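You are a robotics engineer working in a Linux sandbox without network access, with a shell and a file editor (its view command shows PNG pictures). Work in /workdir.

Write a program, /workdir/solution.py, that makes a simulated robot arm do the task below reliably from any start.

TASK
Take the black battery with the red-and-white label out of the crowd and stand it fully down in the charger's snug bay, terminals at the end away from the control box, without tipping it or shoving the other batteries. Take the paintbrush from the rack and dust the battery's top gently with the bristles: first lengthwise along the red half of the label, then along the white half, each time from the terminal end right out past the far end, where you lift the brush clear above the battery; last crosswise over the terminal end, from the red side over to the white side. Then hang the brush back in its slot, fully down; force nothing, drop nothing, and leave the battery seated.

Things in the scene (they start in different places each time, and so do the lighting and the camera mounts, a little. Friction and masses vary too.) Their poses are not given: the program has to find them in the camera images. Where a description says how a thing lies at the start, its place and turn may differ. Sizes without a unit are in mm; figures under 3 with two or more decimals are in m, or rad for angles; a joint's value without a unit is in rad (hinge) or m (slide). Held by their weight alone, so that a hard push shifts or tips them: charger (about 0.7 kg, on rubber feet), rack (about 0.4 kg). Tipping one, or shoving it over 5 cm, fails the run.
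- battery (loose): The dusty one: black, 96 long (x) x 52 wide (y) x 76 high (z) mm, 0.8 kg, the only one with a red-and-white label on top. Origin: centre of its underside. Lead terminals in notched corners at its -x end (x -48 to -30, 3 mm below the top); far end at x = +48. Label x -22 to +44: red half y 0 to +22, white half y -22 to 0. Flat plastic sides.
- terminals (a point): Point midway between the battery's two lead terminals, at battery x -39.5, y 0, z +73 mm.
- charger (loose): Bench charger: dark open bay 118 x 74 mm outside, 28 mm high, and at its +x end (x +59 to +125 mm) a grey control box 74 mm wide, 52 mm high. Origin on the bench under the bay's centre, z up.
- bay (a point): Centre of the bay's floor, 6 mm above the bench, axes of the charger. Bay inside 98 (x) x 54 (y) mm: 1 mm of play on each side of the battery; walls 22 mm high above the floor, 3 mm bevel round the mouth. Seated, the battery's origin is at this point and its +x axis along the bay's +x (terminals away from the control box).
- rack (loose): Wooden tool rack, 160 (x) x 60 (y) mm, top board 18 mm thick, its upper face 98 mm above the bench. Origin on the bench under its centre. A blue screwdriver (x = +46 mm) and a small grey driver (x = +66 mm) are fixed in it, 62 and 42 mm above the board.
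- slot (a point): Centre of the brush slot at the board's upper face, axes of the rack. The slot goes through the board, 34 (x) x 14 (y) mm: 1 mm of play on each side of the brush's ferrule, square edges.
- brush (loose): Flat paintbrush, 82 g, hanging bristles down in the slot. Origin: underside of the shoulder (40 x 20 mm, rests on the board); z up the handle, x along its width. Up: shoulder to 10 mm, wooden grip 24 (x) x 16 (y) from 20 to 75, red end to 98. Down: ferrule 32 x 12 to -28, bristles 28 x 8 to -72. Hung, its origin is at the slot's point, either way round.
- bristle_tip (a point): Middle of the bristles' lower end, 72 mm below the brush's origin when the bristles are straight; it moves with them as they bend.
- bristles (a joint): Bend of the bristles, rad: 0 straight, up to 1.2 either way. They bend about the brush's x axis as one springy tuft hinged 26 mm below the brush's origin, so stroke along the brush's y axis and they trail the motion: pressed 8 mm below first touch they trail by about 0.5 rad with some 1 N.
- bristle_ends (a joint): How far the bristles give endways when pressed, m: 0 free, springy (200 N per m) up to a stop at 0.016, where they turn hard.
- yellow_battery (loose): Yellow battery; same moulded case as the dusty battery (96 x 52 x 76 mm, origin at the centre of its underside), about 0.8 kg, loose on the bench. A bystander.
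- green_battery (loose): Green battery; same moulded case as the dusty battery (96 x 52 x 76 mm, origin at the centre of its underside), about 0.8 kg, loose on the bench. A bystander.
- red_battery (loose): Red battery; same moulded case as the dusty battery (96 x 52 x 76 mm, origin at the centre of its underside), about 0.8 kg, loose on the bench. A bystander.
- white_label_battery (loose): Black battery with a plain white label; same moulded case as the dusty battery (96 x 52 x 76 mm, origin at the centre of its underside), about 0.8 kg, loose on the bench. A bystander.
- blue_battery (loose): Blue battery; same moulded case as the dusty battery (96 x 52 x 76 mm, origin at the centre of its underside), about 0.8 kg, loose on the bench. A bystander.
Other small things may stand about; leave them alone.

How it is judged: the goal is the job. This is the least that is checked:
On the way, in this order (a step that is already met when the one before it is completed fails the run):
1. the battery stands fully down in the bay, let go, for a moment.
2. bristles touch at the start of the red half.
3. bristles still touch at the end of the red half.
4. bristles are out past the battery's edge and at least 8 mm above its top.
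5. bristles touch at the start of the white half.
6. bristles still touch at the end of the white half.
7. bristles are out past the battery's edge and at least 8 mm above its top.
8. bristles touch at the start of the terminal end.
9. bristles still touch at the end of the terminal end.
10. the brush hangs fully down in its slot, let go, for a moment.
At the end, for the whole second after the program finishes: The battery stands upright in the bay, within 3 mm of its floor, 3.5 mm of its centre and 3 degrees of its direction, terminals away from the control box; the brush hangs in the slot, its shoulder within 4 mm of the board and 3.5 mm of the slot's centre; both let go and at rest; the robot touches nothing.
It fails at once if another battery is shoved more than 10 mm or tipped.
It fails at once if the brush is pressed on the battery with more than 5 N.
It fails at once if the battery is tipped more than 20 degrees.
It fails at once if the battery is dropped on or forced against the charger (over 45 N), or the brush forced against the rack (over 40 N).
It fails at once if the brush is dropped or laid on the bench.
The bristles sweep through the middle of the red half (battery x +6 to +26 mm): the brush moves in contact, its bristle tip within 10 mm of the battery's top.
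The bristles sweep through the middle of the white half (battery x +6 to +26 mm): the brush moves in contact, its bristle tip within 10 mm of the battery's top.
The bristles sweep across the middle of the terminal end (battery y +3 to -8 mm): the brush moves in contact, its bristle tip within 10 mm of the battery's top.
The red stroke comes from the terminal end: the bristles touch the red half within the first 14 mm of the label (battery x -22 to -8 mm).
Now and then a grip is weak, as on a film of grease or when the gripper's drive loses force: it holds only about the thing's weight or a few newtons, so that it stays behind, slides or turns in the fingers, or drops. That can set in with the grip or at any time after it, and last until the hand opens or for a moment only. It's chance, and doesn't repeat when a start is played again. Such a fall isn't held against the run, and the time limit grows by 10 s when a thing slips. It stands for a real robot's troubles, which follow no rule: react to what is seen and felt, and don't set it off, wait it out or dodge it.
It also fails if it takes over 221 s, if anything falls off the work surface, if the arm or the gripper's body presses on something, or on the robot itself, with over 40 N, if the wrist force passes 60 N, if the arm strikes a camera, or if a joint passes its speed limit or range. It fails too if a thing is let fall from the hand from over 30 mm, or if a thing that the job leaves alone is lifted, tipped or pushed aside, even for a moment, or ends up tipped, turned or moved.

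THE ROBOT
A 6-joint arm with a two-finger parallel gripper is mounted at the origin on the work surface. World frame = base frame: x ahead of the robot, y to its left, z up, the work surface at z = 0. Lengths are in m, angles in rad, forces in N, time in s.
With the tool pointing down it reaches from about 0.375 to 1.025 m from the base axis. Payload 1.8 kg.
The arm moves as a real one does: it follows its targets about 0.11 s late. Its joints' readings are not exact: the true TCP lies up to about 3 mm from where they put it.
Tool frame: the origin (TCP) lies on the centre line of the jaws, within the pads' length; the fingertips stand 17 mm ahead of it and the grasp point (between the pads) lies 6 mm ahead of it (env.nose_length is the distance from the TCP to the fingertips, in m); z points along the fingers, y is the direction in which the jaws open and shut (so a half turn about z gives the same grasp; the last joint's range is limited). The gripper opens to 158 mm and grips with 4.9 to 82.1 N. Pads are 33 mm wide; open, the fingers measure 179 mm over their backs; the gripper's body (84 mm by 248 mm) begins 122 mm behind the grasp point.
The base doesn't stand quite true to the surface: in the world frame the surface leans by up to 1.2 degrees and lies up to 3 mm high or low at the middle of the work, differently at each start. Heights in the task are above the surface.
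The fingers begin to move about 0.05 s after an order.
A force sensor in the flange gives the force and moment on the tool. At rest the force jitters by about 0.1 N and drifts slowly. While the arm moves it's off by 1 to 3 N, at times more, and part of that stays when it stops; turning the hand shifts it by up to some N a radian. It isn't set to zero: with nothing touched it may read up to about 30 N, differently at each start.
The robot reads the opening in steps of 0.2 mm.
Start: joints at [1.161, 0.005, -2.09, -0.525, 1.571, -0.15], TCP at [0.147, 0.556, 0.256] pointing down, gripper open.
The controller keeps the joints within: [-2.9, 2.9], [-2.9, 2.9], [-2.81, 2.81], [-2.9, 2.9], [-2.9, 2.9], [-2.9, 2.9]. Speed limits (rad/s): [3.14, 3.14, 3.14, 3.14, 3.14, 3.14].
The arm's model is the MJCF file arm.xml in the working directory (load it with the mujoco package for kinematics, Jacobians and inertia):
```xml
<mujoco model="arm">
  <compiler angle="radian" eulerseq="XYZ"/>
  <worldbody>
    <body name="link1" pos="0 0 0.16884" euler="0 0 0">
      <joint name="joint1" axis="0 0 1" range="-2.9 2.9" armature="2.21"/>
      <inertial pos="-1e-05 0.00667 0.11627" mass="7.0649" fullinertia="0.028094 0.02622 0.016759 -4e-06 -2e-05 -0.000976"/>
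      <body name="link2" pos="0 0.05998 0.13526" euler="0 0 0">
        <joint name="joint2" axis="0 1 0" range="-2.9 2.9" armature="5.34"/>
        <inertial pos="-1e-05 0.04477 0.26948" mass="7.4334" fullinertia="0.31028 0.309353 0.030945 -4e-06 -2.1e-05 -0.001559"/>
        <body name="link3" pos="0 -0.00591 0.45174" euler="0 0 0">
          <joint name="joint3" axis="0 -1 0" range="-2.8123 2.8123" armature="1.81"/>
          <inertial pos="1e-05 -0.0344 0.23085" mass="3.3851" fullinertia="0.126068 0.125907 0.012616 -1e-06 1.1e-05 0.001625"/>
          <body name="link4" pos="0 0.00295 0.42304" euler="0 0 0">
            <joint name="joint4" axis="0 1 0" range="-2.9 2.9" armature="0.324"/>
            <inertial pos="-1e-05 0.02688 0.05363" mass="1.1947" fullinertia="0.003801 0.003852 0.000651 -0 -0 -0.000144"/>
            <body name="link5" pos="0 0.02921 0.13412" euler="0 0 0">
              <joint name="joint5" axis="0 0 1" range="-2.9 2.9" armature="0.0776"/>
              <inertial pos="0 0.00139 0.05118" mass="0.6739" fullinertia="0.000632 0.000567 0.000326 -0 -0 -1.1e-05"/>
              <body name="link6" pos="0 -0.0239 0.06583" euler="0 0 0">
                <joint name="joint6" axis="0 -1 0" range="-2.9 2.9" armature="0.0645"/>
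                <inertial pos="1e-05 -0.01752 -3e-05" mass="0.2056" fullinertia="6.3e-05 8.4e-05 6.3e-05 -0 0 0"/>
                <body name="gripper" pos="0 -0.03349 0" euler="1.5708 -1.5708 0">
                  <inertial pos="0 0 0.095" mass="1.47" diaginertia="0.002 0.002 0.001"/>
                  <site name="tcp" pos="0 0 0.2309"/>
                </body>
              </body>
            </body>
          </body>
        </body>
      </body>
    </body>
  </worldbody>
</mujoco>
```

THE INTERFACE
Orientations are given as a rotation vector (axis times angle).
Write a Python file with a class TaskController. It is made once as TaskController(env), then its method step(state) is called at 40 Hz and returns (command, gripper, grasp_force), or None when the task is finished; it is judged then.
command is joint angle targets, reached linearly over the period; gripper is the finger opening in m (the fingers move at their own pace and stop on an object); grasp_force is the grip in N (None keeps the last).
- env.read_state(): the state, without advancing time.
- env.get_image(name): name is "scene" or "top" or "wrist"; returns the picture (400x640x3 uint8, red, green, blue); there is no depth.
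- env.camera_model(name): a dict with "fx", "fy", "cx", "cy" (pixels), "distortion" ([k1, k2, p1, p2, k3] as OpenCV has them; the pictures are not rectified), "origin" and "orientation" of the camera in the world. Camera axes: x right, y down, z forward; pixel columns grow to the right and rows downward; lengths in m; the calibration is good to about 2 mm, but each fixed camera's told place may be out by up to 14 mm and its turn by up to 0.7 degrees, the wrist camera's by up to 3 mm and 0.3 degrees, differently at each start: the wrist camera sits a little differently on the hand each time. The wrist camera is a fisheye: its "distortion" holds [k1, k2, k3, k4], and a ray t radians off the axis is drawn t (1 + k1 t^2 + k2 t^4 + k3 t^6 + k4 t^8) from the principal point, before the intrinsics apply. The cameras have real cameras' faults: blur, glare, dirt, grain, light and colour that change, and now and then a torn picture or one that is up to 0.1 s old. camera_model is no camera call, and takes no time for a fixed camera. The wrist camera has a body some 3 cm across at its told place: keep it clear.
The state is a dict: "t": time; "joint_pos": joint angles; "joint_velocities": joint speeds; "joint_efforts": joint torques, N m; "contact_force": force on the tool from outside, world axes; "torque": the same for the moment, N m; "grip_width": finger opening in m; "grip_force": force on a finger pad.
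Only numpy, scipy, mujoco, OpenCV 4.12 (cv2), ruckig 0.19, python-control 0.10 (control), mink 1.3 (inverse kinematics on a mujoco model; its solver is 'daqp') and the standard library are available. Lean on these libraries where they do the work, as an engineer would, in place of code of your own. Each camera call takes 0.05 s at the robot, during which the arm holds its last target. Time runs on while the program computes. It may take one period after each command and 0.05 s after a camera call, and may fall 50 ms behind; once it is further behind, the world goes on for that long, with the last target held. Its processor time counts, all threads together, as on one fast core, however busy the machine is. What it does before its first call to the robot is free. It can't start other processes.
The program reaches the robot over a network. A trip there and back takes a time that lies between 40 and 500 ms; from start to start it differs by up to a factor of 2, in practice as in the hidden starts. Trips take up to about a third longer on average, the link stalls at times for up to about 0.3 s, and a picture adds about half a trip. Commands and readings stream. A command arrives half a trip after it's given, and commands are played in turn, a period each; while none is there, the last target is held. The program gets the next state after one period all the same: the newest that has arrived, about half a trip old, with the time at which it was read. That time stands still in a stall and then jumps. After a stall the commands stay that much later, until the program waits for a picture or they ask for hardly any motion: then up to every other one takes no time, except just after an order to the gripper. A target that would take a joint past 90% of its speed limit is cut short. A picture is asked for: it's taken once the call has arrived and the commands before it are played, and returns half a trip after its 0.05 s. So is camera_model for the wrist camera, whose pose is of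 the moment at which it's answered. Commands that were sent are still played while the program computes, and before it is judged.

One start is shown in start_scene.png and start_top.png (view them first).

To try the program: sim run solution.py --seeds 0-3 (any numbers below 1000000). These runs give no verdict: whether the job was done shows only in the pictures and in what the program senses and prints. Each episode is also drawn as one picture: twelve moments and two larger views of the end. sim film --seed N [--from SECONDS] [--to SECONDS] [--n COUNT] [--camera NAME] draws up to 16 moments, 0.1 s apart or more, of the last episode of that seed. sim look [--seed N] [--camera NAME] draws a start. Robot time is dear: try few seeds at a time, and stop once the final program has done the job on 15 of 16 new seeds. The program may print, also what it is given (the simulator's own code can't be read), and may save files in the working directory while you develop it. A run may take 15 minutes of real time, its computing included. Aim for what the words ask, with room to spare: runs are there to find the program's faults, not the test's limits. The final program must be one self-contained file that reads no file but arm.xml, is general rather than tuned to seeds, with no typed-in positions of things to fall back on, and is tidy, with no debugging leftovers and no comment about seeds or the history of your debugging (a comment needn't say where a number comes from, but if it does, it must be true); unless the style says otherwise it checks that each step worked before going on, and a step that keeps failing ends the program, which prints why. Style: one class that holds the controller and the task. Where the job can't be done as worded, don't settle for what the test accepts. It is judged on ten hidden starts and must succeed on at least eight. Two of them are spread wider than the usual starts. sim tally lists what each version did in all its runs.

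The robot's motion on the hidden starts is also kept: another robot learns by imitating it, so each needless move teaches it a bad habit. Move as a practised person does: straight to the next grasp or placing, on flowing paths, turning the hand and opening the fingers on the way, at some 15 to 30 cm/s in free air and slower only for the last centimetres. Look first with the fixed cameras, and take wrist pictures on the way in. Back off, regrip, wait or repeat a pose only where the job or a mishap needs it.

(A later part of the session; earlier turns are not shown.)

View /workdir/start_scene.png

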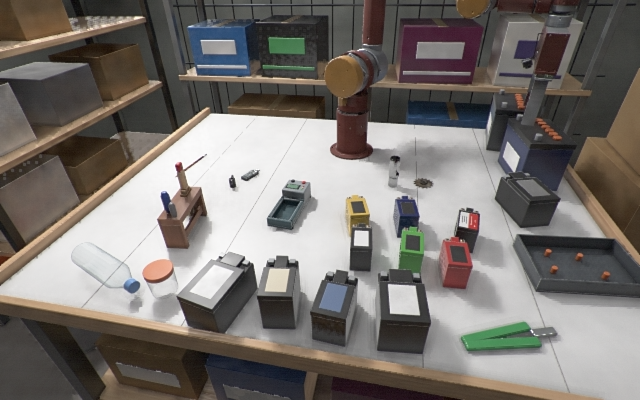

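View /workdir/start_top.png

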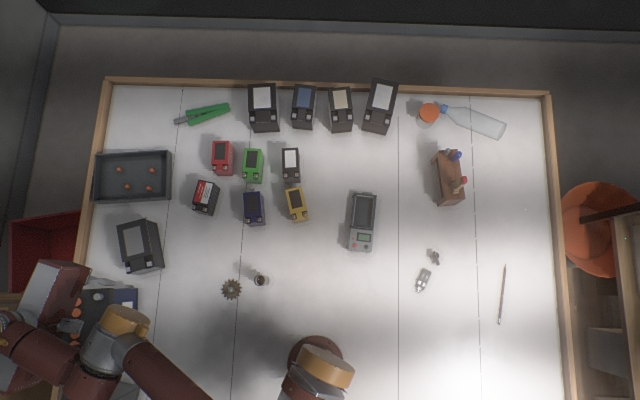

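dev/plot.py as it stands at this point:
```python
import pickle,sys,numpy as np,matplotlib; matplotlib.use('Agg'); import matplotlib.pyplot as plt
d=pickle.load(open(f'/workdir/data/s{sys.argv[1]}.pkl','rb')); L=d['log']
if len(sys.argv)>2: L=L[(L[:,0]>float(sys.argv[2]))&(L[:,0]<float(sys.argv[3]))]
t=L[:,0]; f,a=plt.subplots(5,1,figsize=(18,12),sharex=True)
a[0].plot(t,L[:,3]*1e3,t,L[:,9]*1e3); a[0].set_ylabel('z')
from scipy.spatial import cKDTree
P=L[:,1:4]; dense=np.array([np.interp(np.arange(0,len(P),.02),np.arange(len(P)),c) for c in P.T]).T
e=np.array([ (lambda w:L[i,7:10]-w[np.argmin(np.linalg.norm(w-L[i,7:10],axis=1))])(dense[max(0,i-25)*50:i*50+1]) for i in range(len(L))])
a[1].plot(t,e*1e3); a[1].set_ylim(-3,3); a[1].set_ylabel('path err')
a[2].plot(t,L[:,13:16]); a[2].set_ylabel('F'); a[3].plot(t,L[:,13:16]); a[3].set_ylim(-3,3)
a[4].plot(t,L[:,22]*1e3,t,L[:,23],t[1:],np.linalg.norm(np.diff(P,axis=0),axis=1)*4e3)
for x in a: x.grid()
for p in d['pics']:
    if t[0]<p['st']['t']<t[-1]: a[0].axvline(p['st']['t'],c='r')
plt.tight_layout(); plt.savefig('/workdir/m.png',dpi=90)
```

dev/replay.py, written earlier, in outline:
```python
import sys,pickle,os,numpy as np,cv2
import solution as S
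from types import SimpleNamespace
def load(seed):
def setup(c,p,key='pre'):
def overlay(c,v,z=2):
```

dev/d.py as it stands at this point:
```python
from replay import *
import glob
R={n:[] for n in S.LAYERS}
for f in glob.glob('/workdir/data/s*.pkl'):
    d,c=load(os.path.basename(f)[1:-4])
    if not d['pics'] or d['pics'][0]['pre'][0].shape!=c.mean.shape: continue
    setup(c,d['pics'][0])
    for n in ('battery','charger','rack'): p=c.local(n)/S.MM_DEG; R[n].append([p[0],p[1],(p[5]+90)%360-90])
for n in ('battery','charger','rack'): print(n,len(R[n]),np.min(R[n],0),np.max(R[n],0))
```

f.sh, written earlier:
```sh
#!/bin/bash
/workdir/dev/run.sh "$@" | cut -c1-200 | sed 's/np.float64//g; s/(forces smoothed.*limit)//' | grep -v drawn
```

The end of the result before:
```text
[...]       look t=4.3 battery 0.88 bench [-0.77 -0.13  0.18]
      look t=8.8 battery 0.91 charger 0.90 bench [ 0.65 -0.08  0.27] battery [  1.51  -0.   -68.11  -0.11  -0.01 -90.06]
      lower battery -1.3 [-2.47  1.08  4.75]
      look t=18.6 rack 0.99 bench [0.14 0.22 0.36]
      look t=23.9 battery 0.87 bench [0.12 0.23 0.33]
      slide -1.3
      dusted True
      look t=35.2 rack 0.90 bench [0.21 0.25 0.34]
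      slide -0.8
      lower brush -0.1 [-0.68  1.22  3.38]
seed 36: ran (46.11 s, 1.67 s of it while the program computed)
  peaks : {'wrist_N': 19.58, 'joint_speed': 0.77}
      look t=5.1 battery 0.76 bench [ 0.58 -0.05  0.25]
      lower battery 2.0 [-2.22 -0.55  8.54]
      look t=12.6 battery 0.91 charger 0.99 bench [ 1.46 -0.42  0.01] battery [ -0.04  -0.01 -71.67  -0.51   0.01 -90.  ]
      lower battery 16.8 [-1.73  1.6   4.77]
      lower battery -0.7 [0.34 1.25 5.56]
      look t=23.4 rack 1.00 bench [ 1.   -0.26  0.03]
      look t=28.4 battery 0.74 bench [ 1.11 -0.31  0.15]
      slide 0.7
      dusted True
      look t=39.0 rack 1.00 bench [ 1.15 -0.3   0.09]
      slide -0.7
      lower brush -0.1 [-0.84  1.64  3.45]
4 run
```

```bash
cd /workdir && md5sum solution.py && sim run solution.py --seeds 100-103 2>&1 | cut -c1-260; sim run solution.py --seeds 104-107 2>&1 | cut -c1-260
```

```text
402cf7cc3457bdae9cacbcbacbf3d254  solution.py
seed 100: ran (40.22 s, 1.43 s of it while the program computed)
  peaks (forces smoothed over 0.04 s; joint_speed as a share of its limit): {'wrist_N': 22.05, 'joint_speed': 0.76}
seed 101: ran (68.18 s, 1.46 s of it while the program computed)
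  peaks (forces smoothed over 0.04 s; joint_speed as a share of its limit): {'wrist_N': 28.13, 'joint_speed': 0.64}
seed 102: ran (44.84 s, 1.59 s of it while the program computed)
  peaks (forces smoothed over 0.04 s; joint_speed as a share of its limit): {'wrist_N': 12.39, 'joint_speed': 0.72}
seed 103: ran (40.33 s, 1.48 s of it while the program computed)
  peaks (forces smoothed over 0.04 s; joint_speed as a share of its limit): {'wrist_N': 22.43, 'joint_speed': 0.7}
seed 100 drawn, picture: /workdir/pics/film_61_100.png
seed 101 drawn, picture: /workdir/pics/film_61_101.png
seed 102 drawn, picture: /workdir/pics/film_61_102.png
seed 103 drawn, picture: /workdir/pics/film_61_103.png
4 run
seed 104: ran (45.97 s, 1.81 s of it while the program computed)
  peaks (forces smoothed over 0.04 s; joint_speed as a share of its limit): {'wrist_N': 17.11, 'joint_speed': 0.79}
seed 105: ran (40.99 s, 1.93 s of it while the program computed)
  peaks (forces smoothed over 0.04 s; joint_speed as a share of its limit): {'wrist_N': 14.81, 'joint_speed': 0.77}
seed 106: ran (42.43 s, 1.86 s of it while the program computed)
  peaks (forces smoothed over 0.04 s; joint_speed as a share of its limit): {'wrist_N': 20.32, 'joint_speed': 0.7}
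seed 107: ran (40.59 s, 1.54 s of it while the program computed)
  peaks (forces smoothed over 0.04 s; joint_speed as a share of its limit): {'wrist_N': 16.46, 'joint_speed': 0.7}
seed 104 drawn, picture: /workdir/pics/film_65_104.png
seed 105 drawn, picture: /workdir/pics/film_65_105.png
seed 106 drawn, picture: /workdir/pics/film_65_106.png
seed 107 drawn, picture: /workdir/pics/film_65_107.png
4 run
```

View /workdir/pics/film_61_101.png

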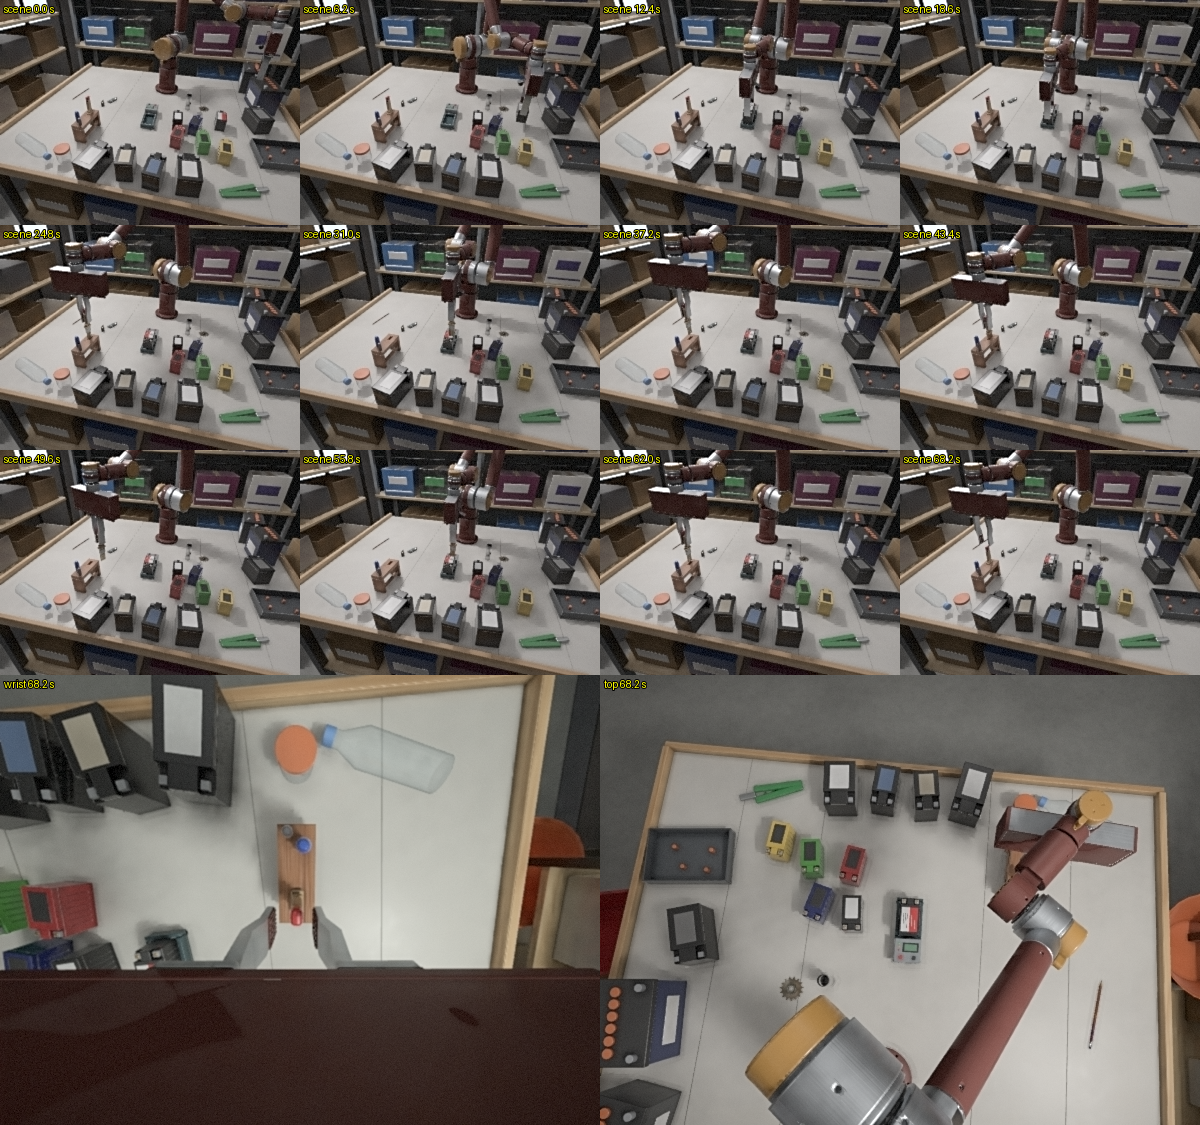

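```bash
cd /workdir && sim film --seed 101 --from 25 --to 48 --n 16 --camera wrist; dev/f.sh 101-101; python dev/plot.py 101 10 45
```

View /workdir/m.png

```text
picture: /workdir/pics/part_6_101.png
seed 101: ran (39.7 s, 1.27 s of it while the program computed)
  peaks : {'wrist_N': 16.19, 'joint_speed': 0.64}
      look t=3.9 battery 0.69 bench [-0.98 -0.22  0.45]
      look t=8.5 battery 0.85 charger 0.79 bench [-1.54 -0.43  0.22] battery [ -0.92  -0.01 -72.58  -0.25  -0.   -90.02]
      lower battery 3.9 [-0.2   0.37  6.47]
      look t=16.4 rack 0.82 bench [ 0.21 -0.83  0.12]
      look t=21.1 battery 0.79 bench [ 0.46 -0.77 -0.11]
      slide 0.2
      dusted True
      look t=31.5 rack 0.81 bench [ 0.53 -0.76 -0.19]
      slide -0.3
      lower brush 27.8 [-0.83  1.02  3.55]
      lower brush 0.0 [-1.7   1.4   3.68]
1 run
```

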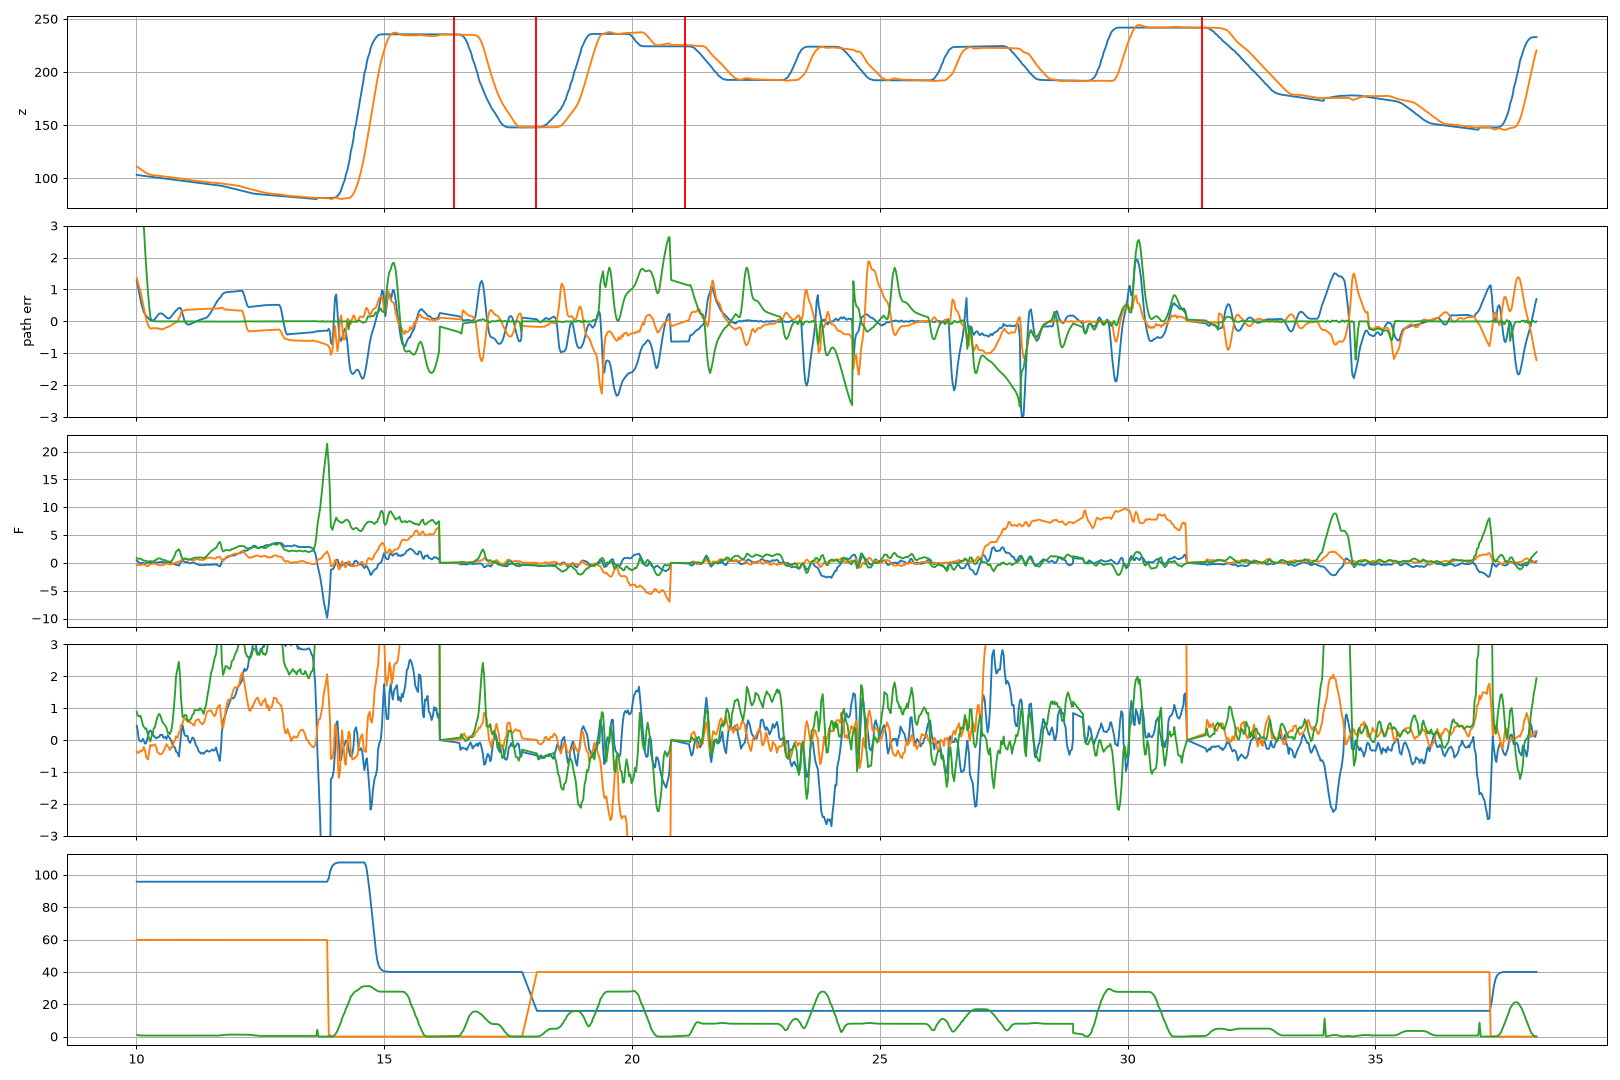

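```bash
cd /workdir/dev && cat > d.py <<'E'
from replay import *
from scipy.ndimage import label
A=[]
for s in (16,18,19,20,21,22,23,25,26,27,28,29,30,31,32,33,34,35,36,101):
    d,c=load(s); L=d['log']; ps=[p for p in d['pics'] if p['pre'][2]['brush']=='hand']; setup(c,ps[0],'post')
    W=L[(L[:,0]>ps[0]['st']['t'])&(L[:,0]<ps[1]['st']['t']-1.0)]
    P=(np.linalg.inv(c.where('battery')@S.shift(z=.076))@S.matrix(W[:,7:13])@S.matrix(c.local('brush'))@S.shift(z=-.072))[:,:3,3]*1e3
    f=W[:,15]; z=P[:,2]; x,y=P[:,0],P[:,1]; lab,n=label(z<20); row=[]
    end=np.flatnonzero(z<0)[-1]-14; ok=np.arange(len(z))<end
    zones=[(abs(x-20)<35)&(y>0),(abs(x-20)<35)&(y<0),(x<-30)&(abs(y)<22)]; zz=[None,None,(x<-30)&(y<8)&(y>-34)]
    g=[np.median(f[(z>3)&ok])]*3
    runs=[k for k in range(1,n+1) if (z[lab==k]<0).sum()>10][:3]
    for k,r in enumerate(runs):
        m=(lab==r)&ok; dn=m&(z<0)&zones[k]; first=np.argmax(m&(z<0)); pre=m&(z>0)&(np.arange(len(z))<first)
        deep=m&(z<-4)&((x<50) if k<2 else (y>-30))
        row+=[f[dn].mean()-g[k],f[deep].mean()-f[pre].mean(),f[deep].mean()-np.mean(f[max(first-30,0):first])]
    A.append(row); print(s,np.array(row))
A=np.array(A); print(A.mean(0),A.std(0),A.min(0),sep='\n')
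E
python d.py
```

```text
16 [1.12 0.78 0.93 0.93 0.8  0.73 0.95 0.73 0.95]
18 [1.28 0.86 0.93 1.13 1.19 1.11 1.32 1.51 1.62]
19 [1.11 0.7  0.78 1.52 1.49 1.41 1.09 1.18 1.15]
20 [1.09 0.9  0.86 0.95 1.07 0.95 1.02 0.93 0.95]
21 [0.87 0.54 0.53 0.82 0.59 0.61 0.67 0.81 0.71]
22 [1.45 1.49 1.45 1.1  0.95 0.87 1.09 1.06 1.15]
23 [0.79 0.63 0.73 0.72 0.66 0.83 0.65 0.86 0.93]
25 [0.82 0.89 0.83 1.05 1.23 0.91 0.88 1.16 0.97]
26 [0.81 0.95 0.75 0.78 0.6  0.49 0.46 0.75 0.65]
27 [1.5  0.9  1.07 1.32 0.92 0.95 1.27 1.38 1.56]
28 [0.82 0.96 0.87 0.68 0.09 0.21 0.63 0.97 0.86]
29 [0.75 0.83 0.64 0.87 0.68 0.83 0.56 0.65 0.59]
30 [ 0.22 -0.23 -0.14  0.59  0.1   0.26  0.49  0.39  0.56]
31 [1.29 1.33 1.19 0.96 0.8  0.97 1.01 1.26 1.26]
32 [1.31 1.43 1.24 1.43 1.23 1.14 1.01 0.74 0.91]
33 [0.9  0.95 0.84 1.41 1.27 1.31 1.2  1.19 1.04]
34 [1.38 1.12 1.21 1.12 0.82 0.93 1.13 1.03 1.02]
35 [1.57 1.18 1.22 1.43 1.23 1.33 1.32 1.43 1.56]
36 [1.31 1.19 1.08 1.36 1.13 1.32 0.88 0.97 1.  ]
101 [1.17 1.03 1.02 0.97 1.04 0.91 0.89 1.04 1.04]
[1.08 0.92 0.9  1.06 0.9  0.9  0.93 1.   1.02]
[0.32 0.36 0.33 0.27 0.36 0.32 0.27 0.28 0.29]
[ 0.22 -0.23 -0.14  0.59  0.09  0.21  0.46  0.39  0.56]
```

View /workdir/pics/part_6_101.png

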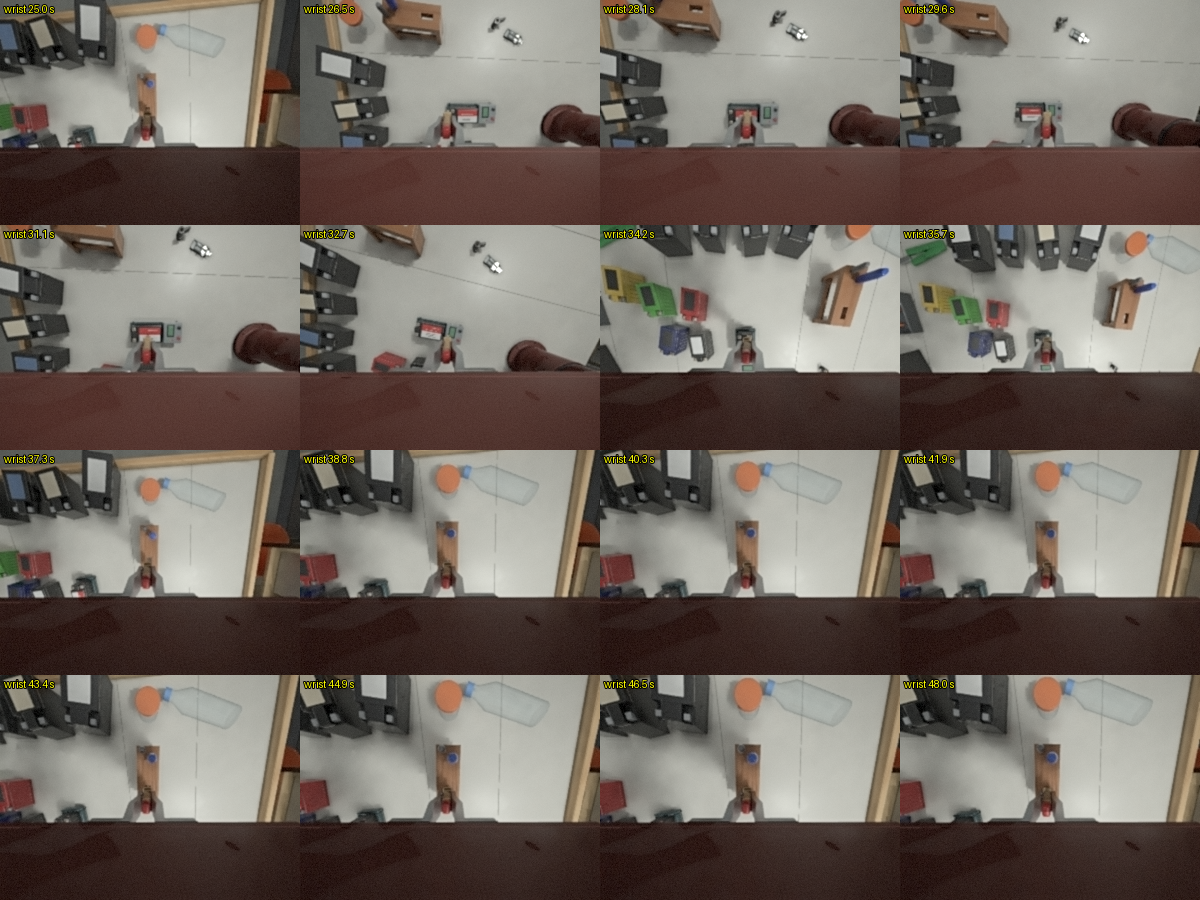

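```bash
cd /workdir && md5sum solution.py; (sim run solution.py --seeds 108-111; sim run solution.py --seeds 112-115) 2>&1 | sed 's/(forces smoothed.*limit)//' | grep -v drawn; sim tally | tail -8; python - <<'E'
import cv2,glob,numpy as np
for k,r in enumerate((range(100,108),range(108,116))):
    o=[]
    for s in r:
        f=sorted(glob.glob(f'/workdir/pics/film_*_{s}.png'),key=lambda f:int(f.split('_')[1]))[0]
        im=cv2.imread(f); w=cv2.resize(im[800:970,210:380],(340,340),interpolation=cv2.INTER_CUBIC); t=cv2.resize(im[760:1030,730:1090],(453,340),interpolation=cv2.INTER_CUBIC)
        x=np.hstack([w,t]); cv2.putText(x,str(s),(5,25),0,.8,(0,0,255),2); o.append(x)
    cv2.imwrite(f'/workdir/m{"2"*k}.png',np.vstack([np.hstack(o[i:i+2]) for i in range(0,8,2)]))
E
```

View /workdir/m.png

View /workdir/m2.png

```text
402cf7cc3457bdae9cacbcbacbf3d254  solution.py
seed 108: ran (40.95 s, 1.75 s of it while the program computed)
  peaks : {'wrist_N': 10.53, 'joint_speed': 0.76}
seed 109: ran (39.38 s, 1.71 s of it while the program computed)
  peaks : {'wrist_N': 14.84, 'joint_speed': 0.74}
seed 110: ran (67.43 s, 2.02 s of it while the program computed)
  peaks : {'wrist_N': 12.93, 'joint_speed': 0.76}
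seed 111: ran (41.72 s, 1.76 s of it while the program computed)
  peaks : {'wrist_N': 19.47, 'joint_speed': 0.7}
4 run
seed 112: ran (46.89 s, 2.0 s of it while the program computed)
  peaks : {'wrist_N': 11.83, 'joint_speed': 0.7}
seed 113: ran (41.82 s, 1.6 s of it while the program computed)
  peaks : {'wrist_N': 14.53, 'joint_speed': 0.73}
seed 114: ran (40.24 s, 1.68 s of it while the program computed)
  peaks : {'wrist_N': 10.46, 'joint_speed': 0.75}
seed 115: ran (39.73 s, 1.6 s of it while the program computed)
  peaks : {'wrist_N': 12.05, 'joint_speed': 0.71}
4 run
version 11, dev/faultA.py: 2 runs, on seeds 23,32; peak wrist force 19 N, highest fall 3 mm, largest shift of a thing to be left alone 0 mm
version 12, dev/faultB.py: 1 runs, on seeds 24; peak wrist force 12 N, highest fall 19 mm, largest shift of a thing to be left alone 33 mm
version 13, dev/faultD.py: 1 runs, on seeds 25; peak wrist force 12 N, highest fall 0 mm, largest shift of a thing to be left alone 0 mm
version 14, dev/faultB.py: 2 runs, on seeds 24; peak wrist force 12 N, highest fall 18 mm, largest shift of a thing to be left alone 0 mm
version 15, dev/faultC.py: 1 runs, on seeds 26; peak wrist force 32 N, highest fall 1 mm, largest shift of a thing to be left alone 0 mm
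version 16, dev/faultE.py: 1 runs, on seeds 22; peak wrist force 19 N, highest fall 0 mm, largest shift of a thing to be left alone 0 mm
version 17, dev/wrap.py: 5 runs, on seeds 33-36,101; peak wrist force 21 N, highest fall 0 mm, largest shift of a thing to be left alone 0 mm
version 18, solution.py as it stands: 16 runs, on seeds 100-115; peak wrist force 28 N, highest fall 0 mm, largest shift of a thing to be left alone 0 mm
```

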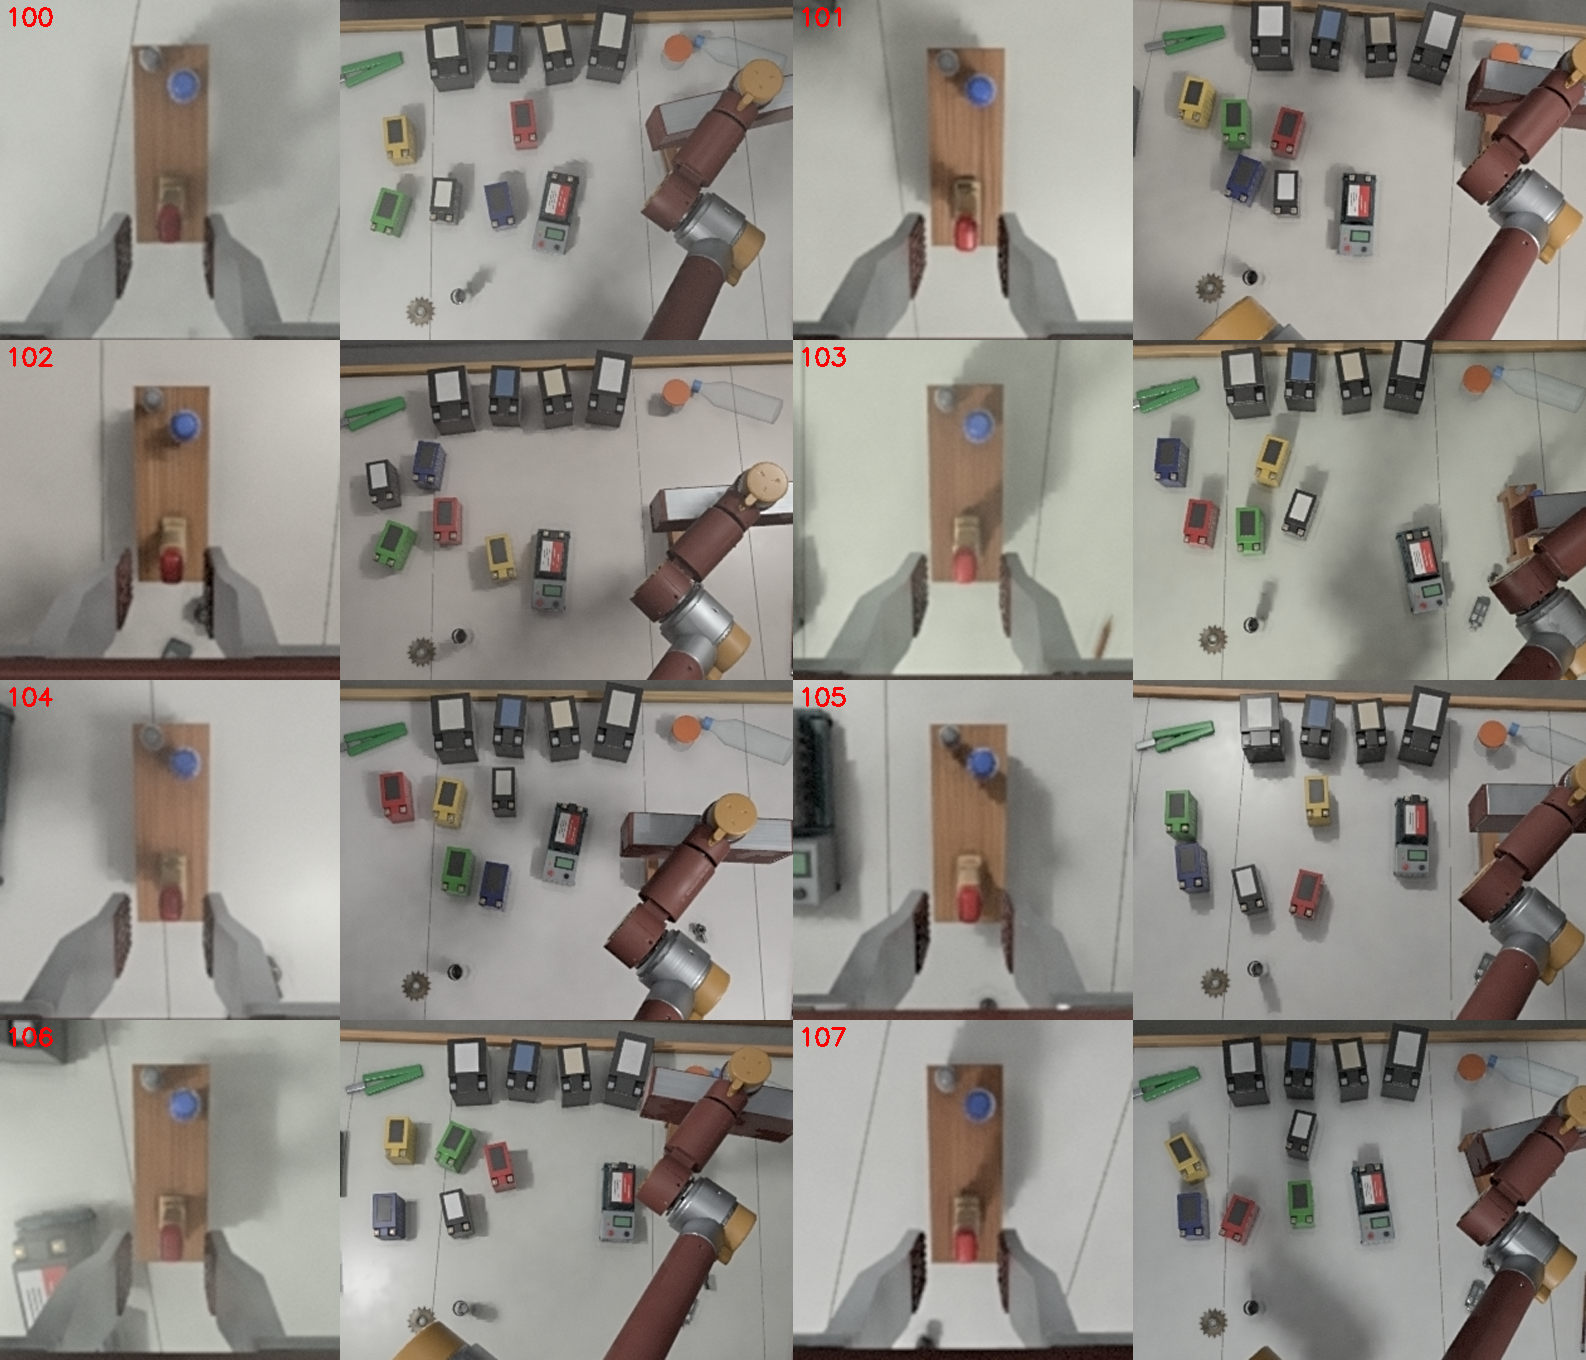

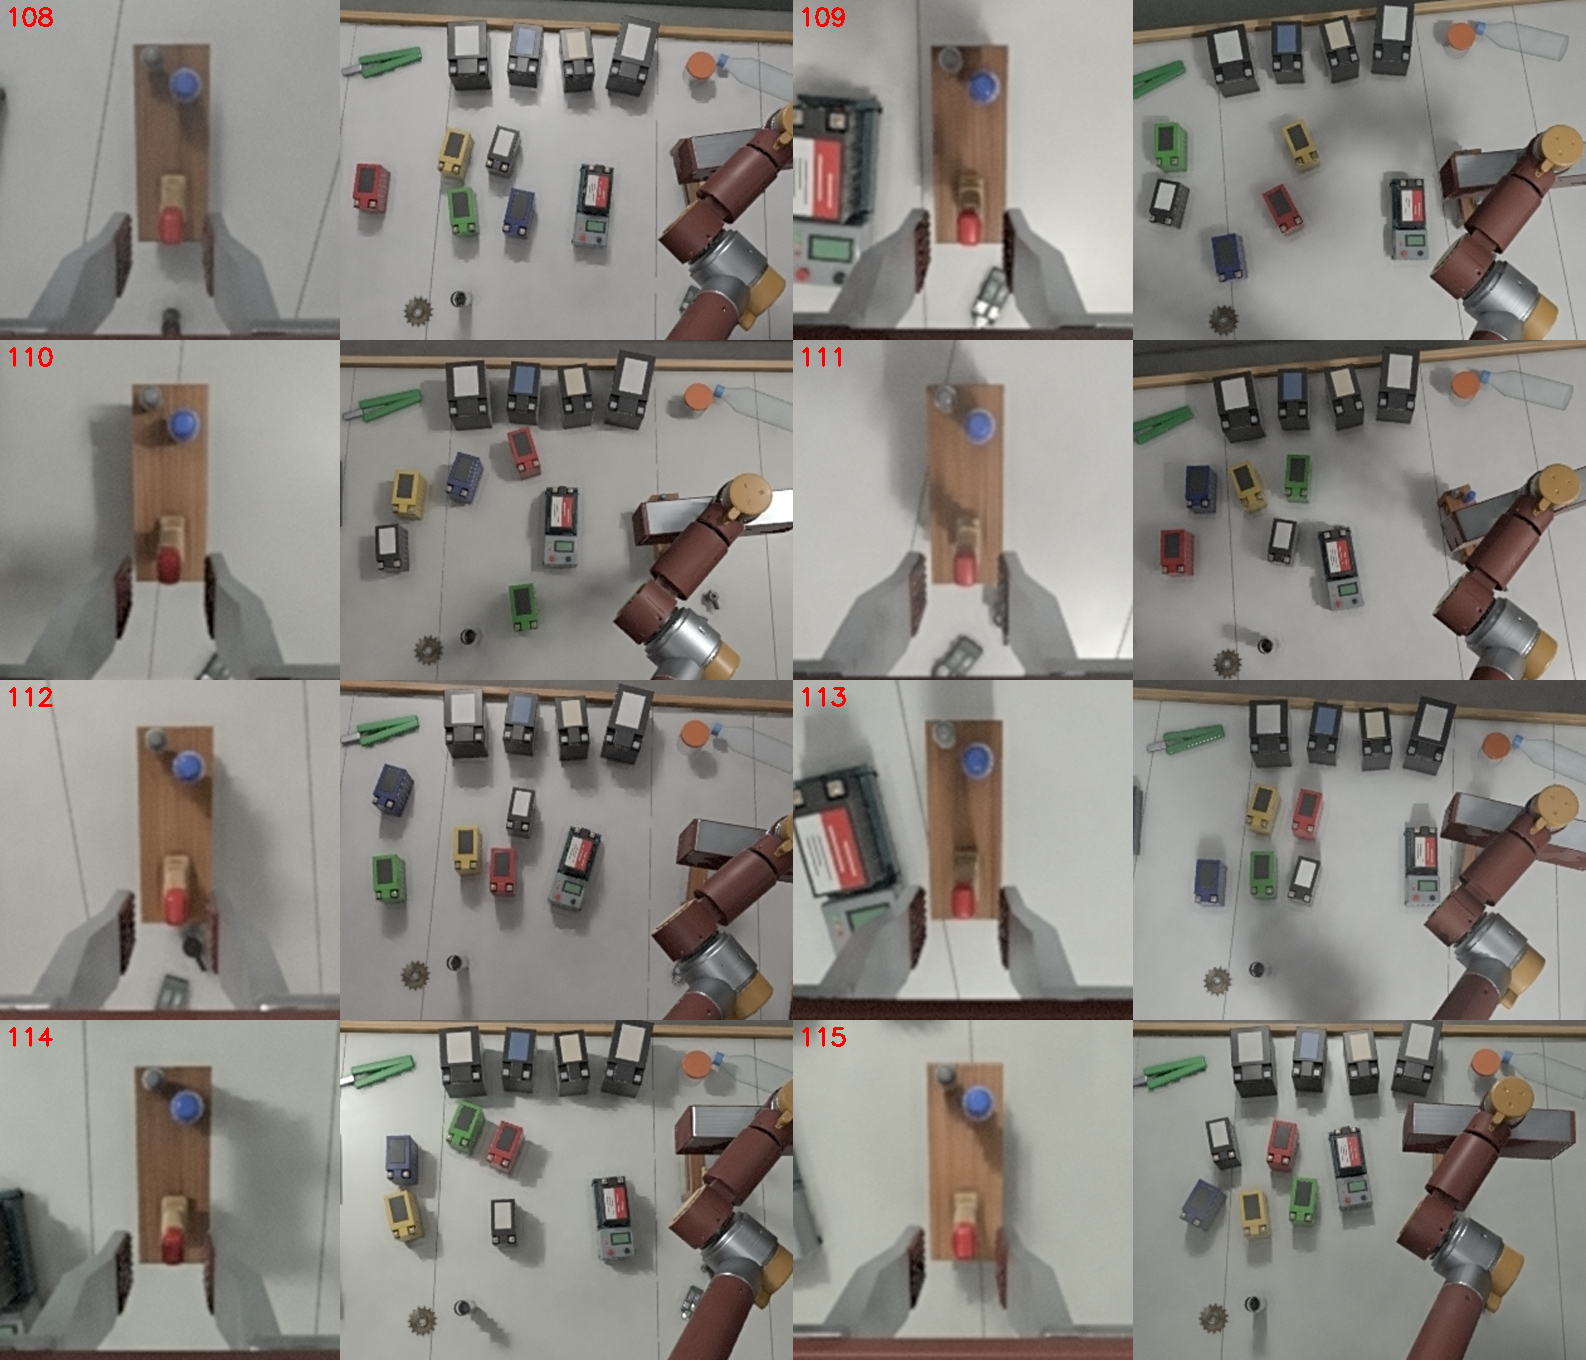

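```bash
cd /workdir && sim film --seed 110 --from 6 --to 66 --n 16 --camera wrist; md5sum solution.py; grep -n -i "seed\|debug\|print" solution.py
```

View /workdir/pics/part_7_110.png

```text
picture: /workdir/pics/part_7_110.png
402cf7cc3457bdae9cacbcbacbf3d254  solution.py
306:            print(f'Stopped: {reason}')
```

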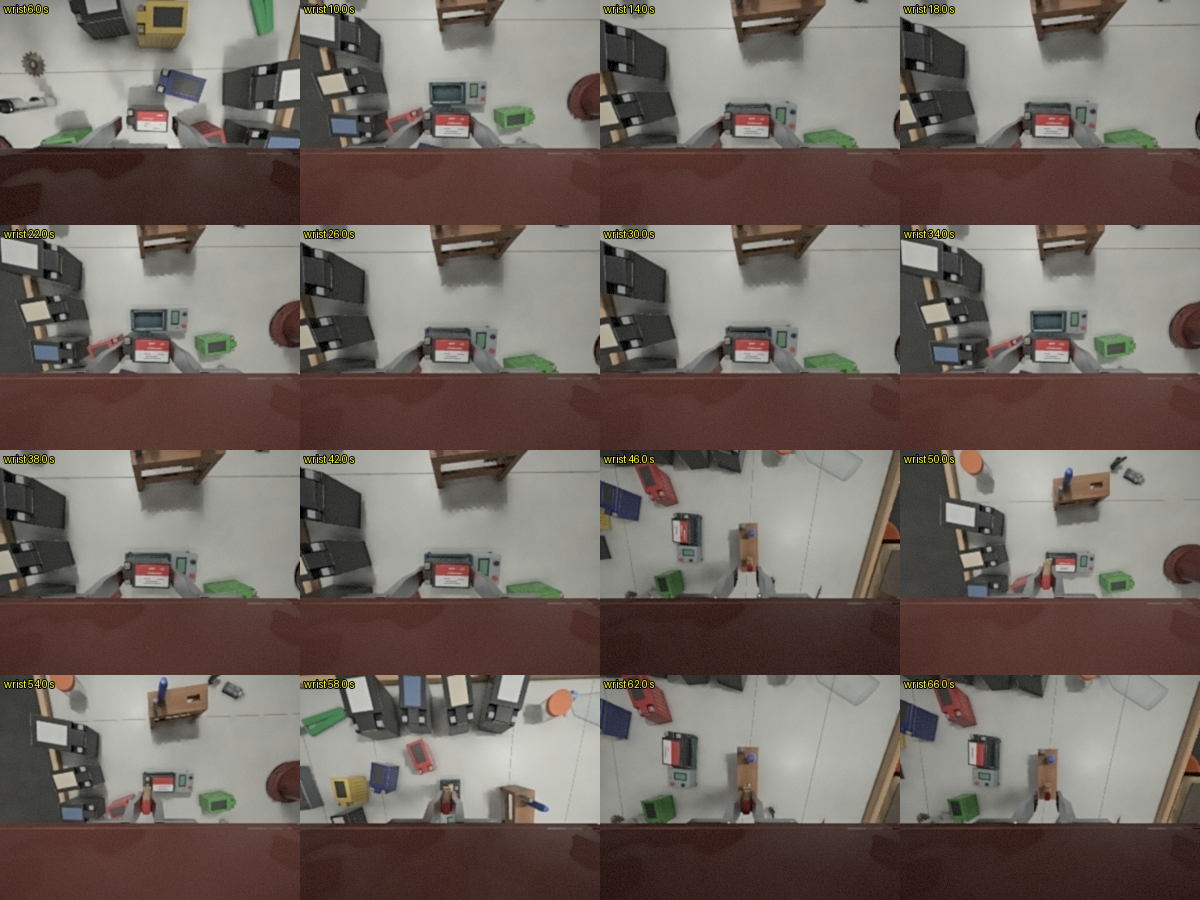

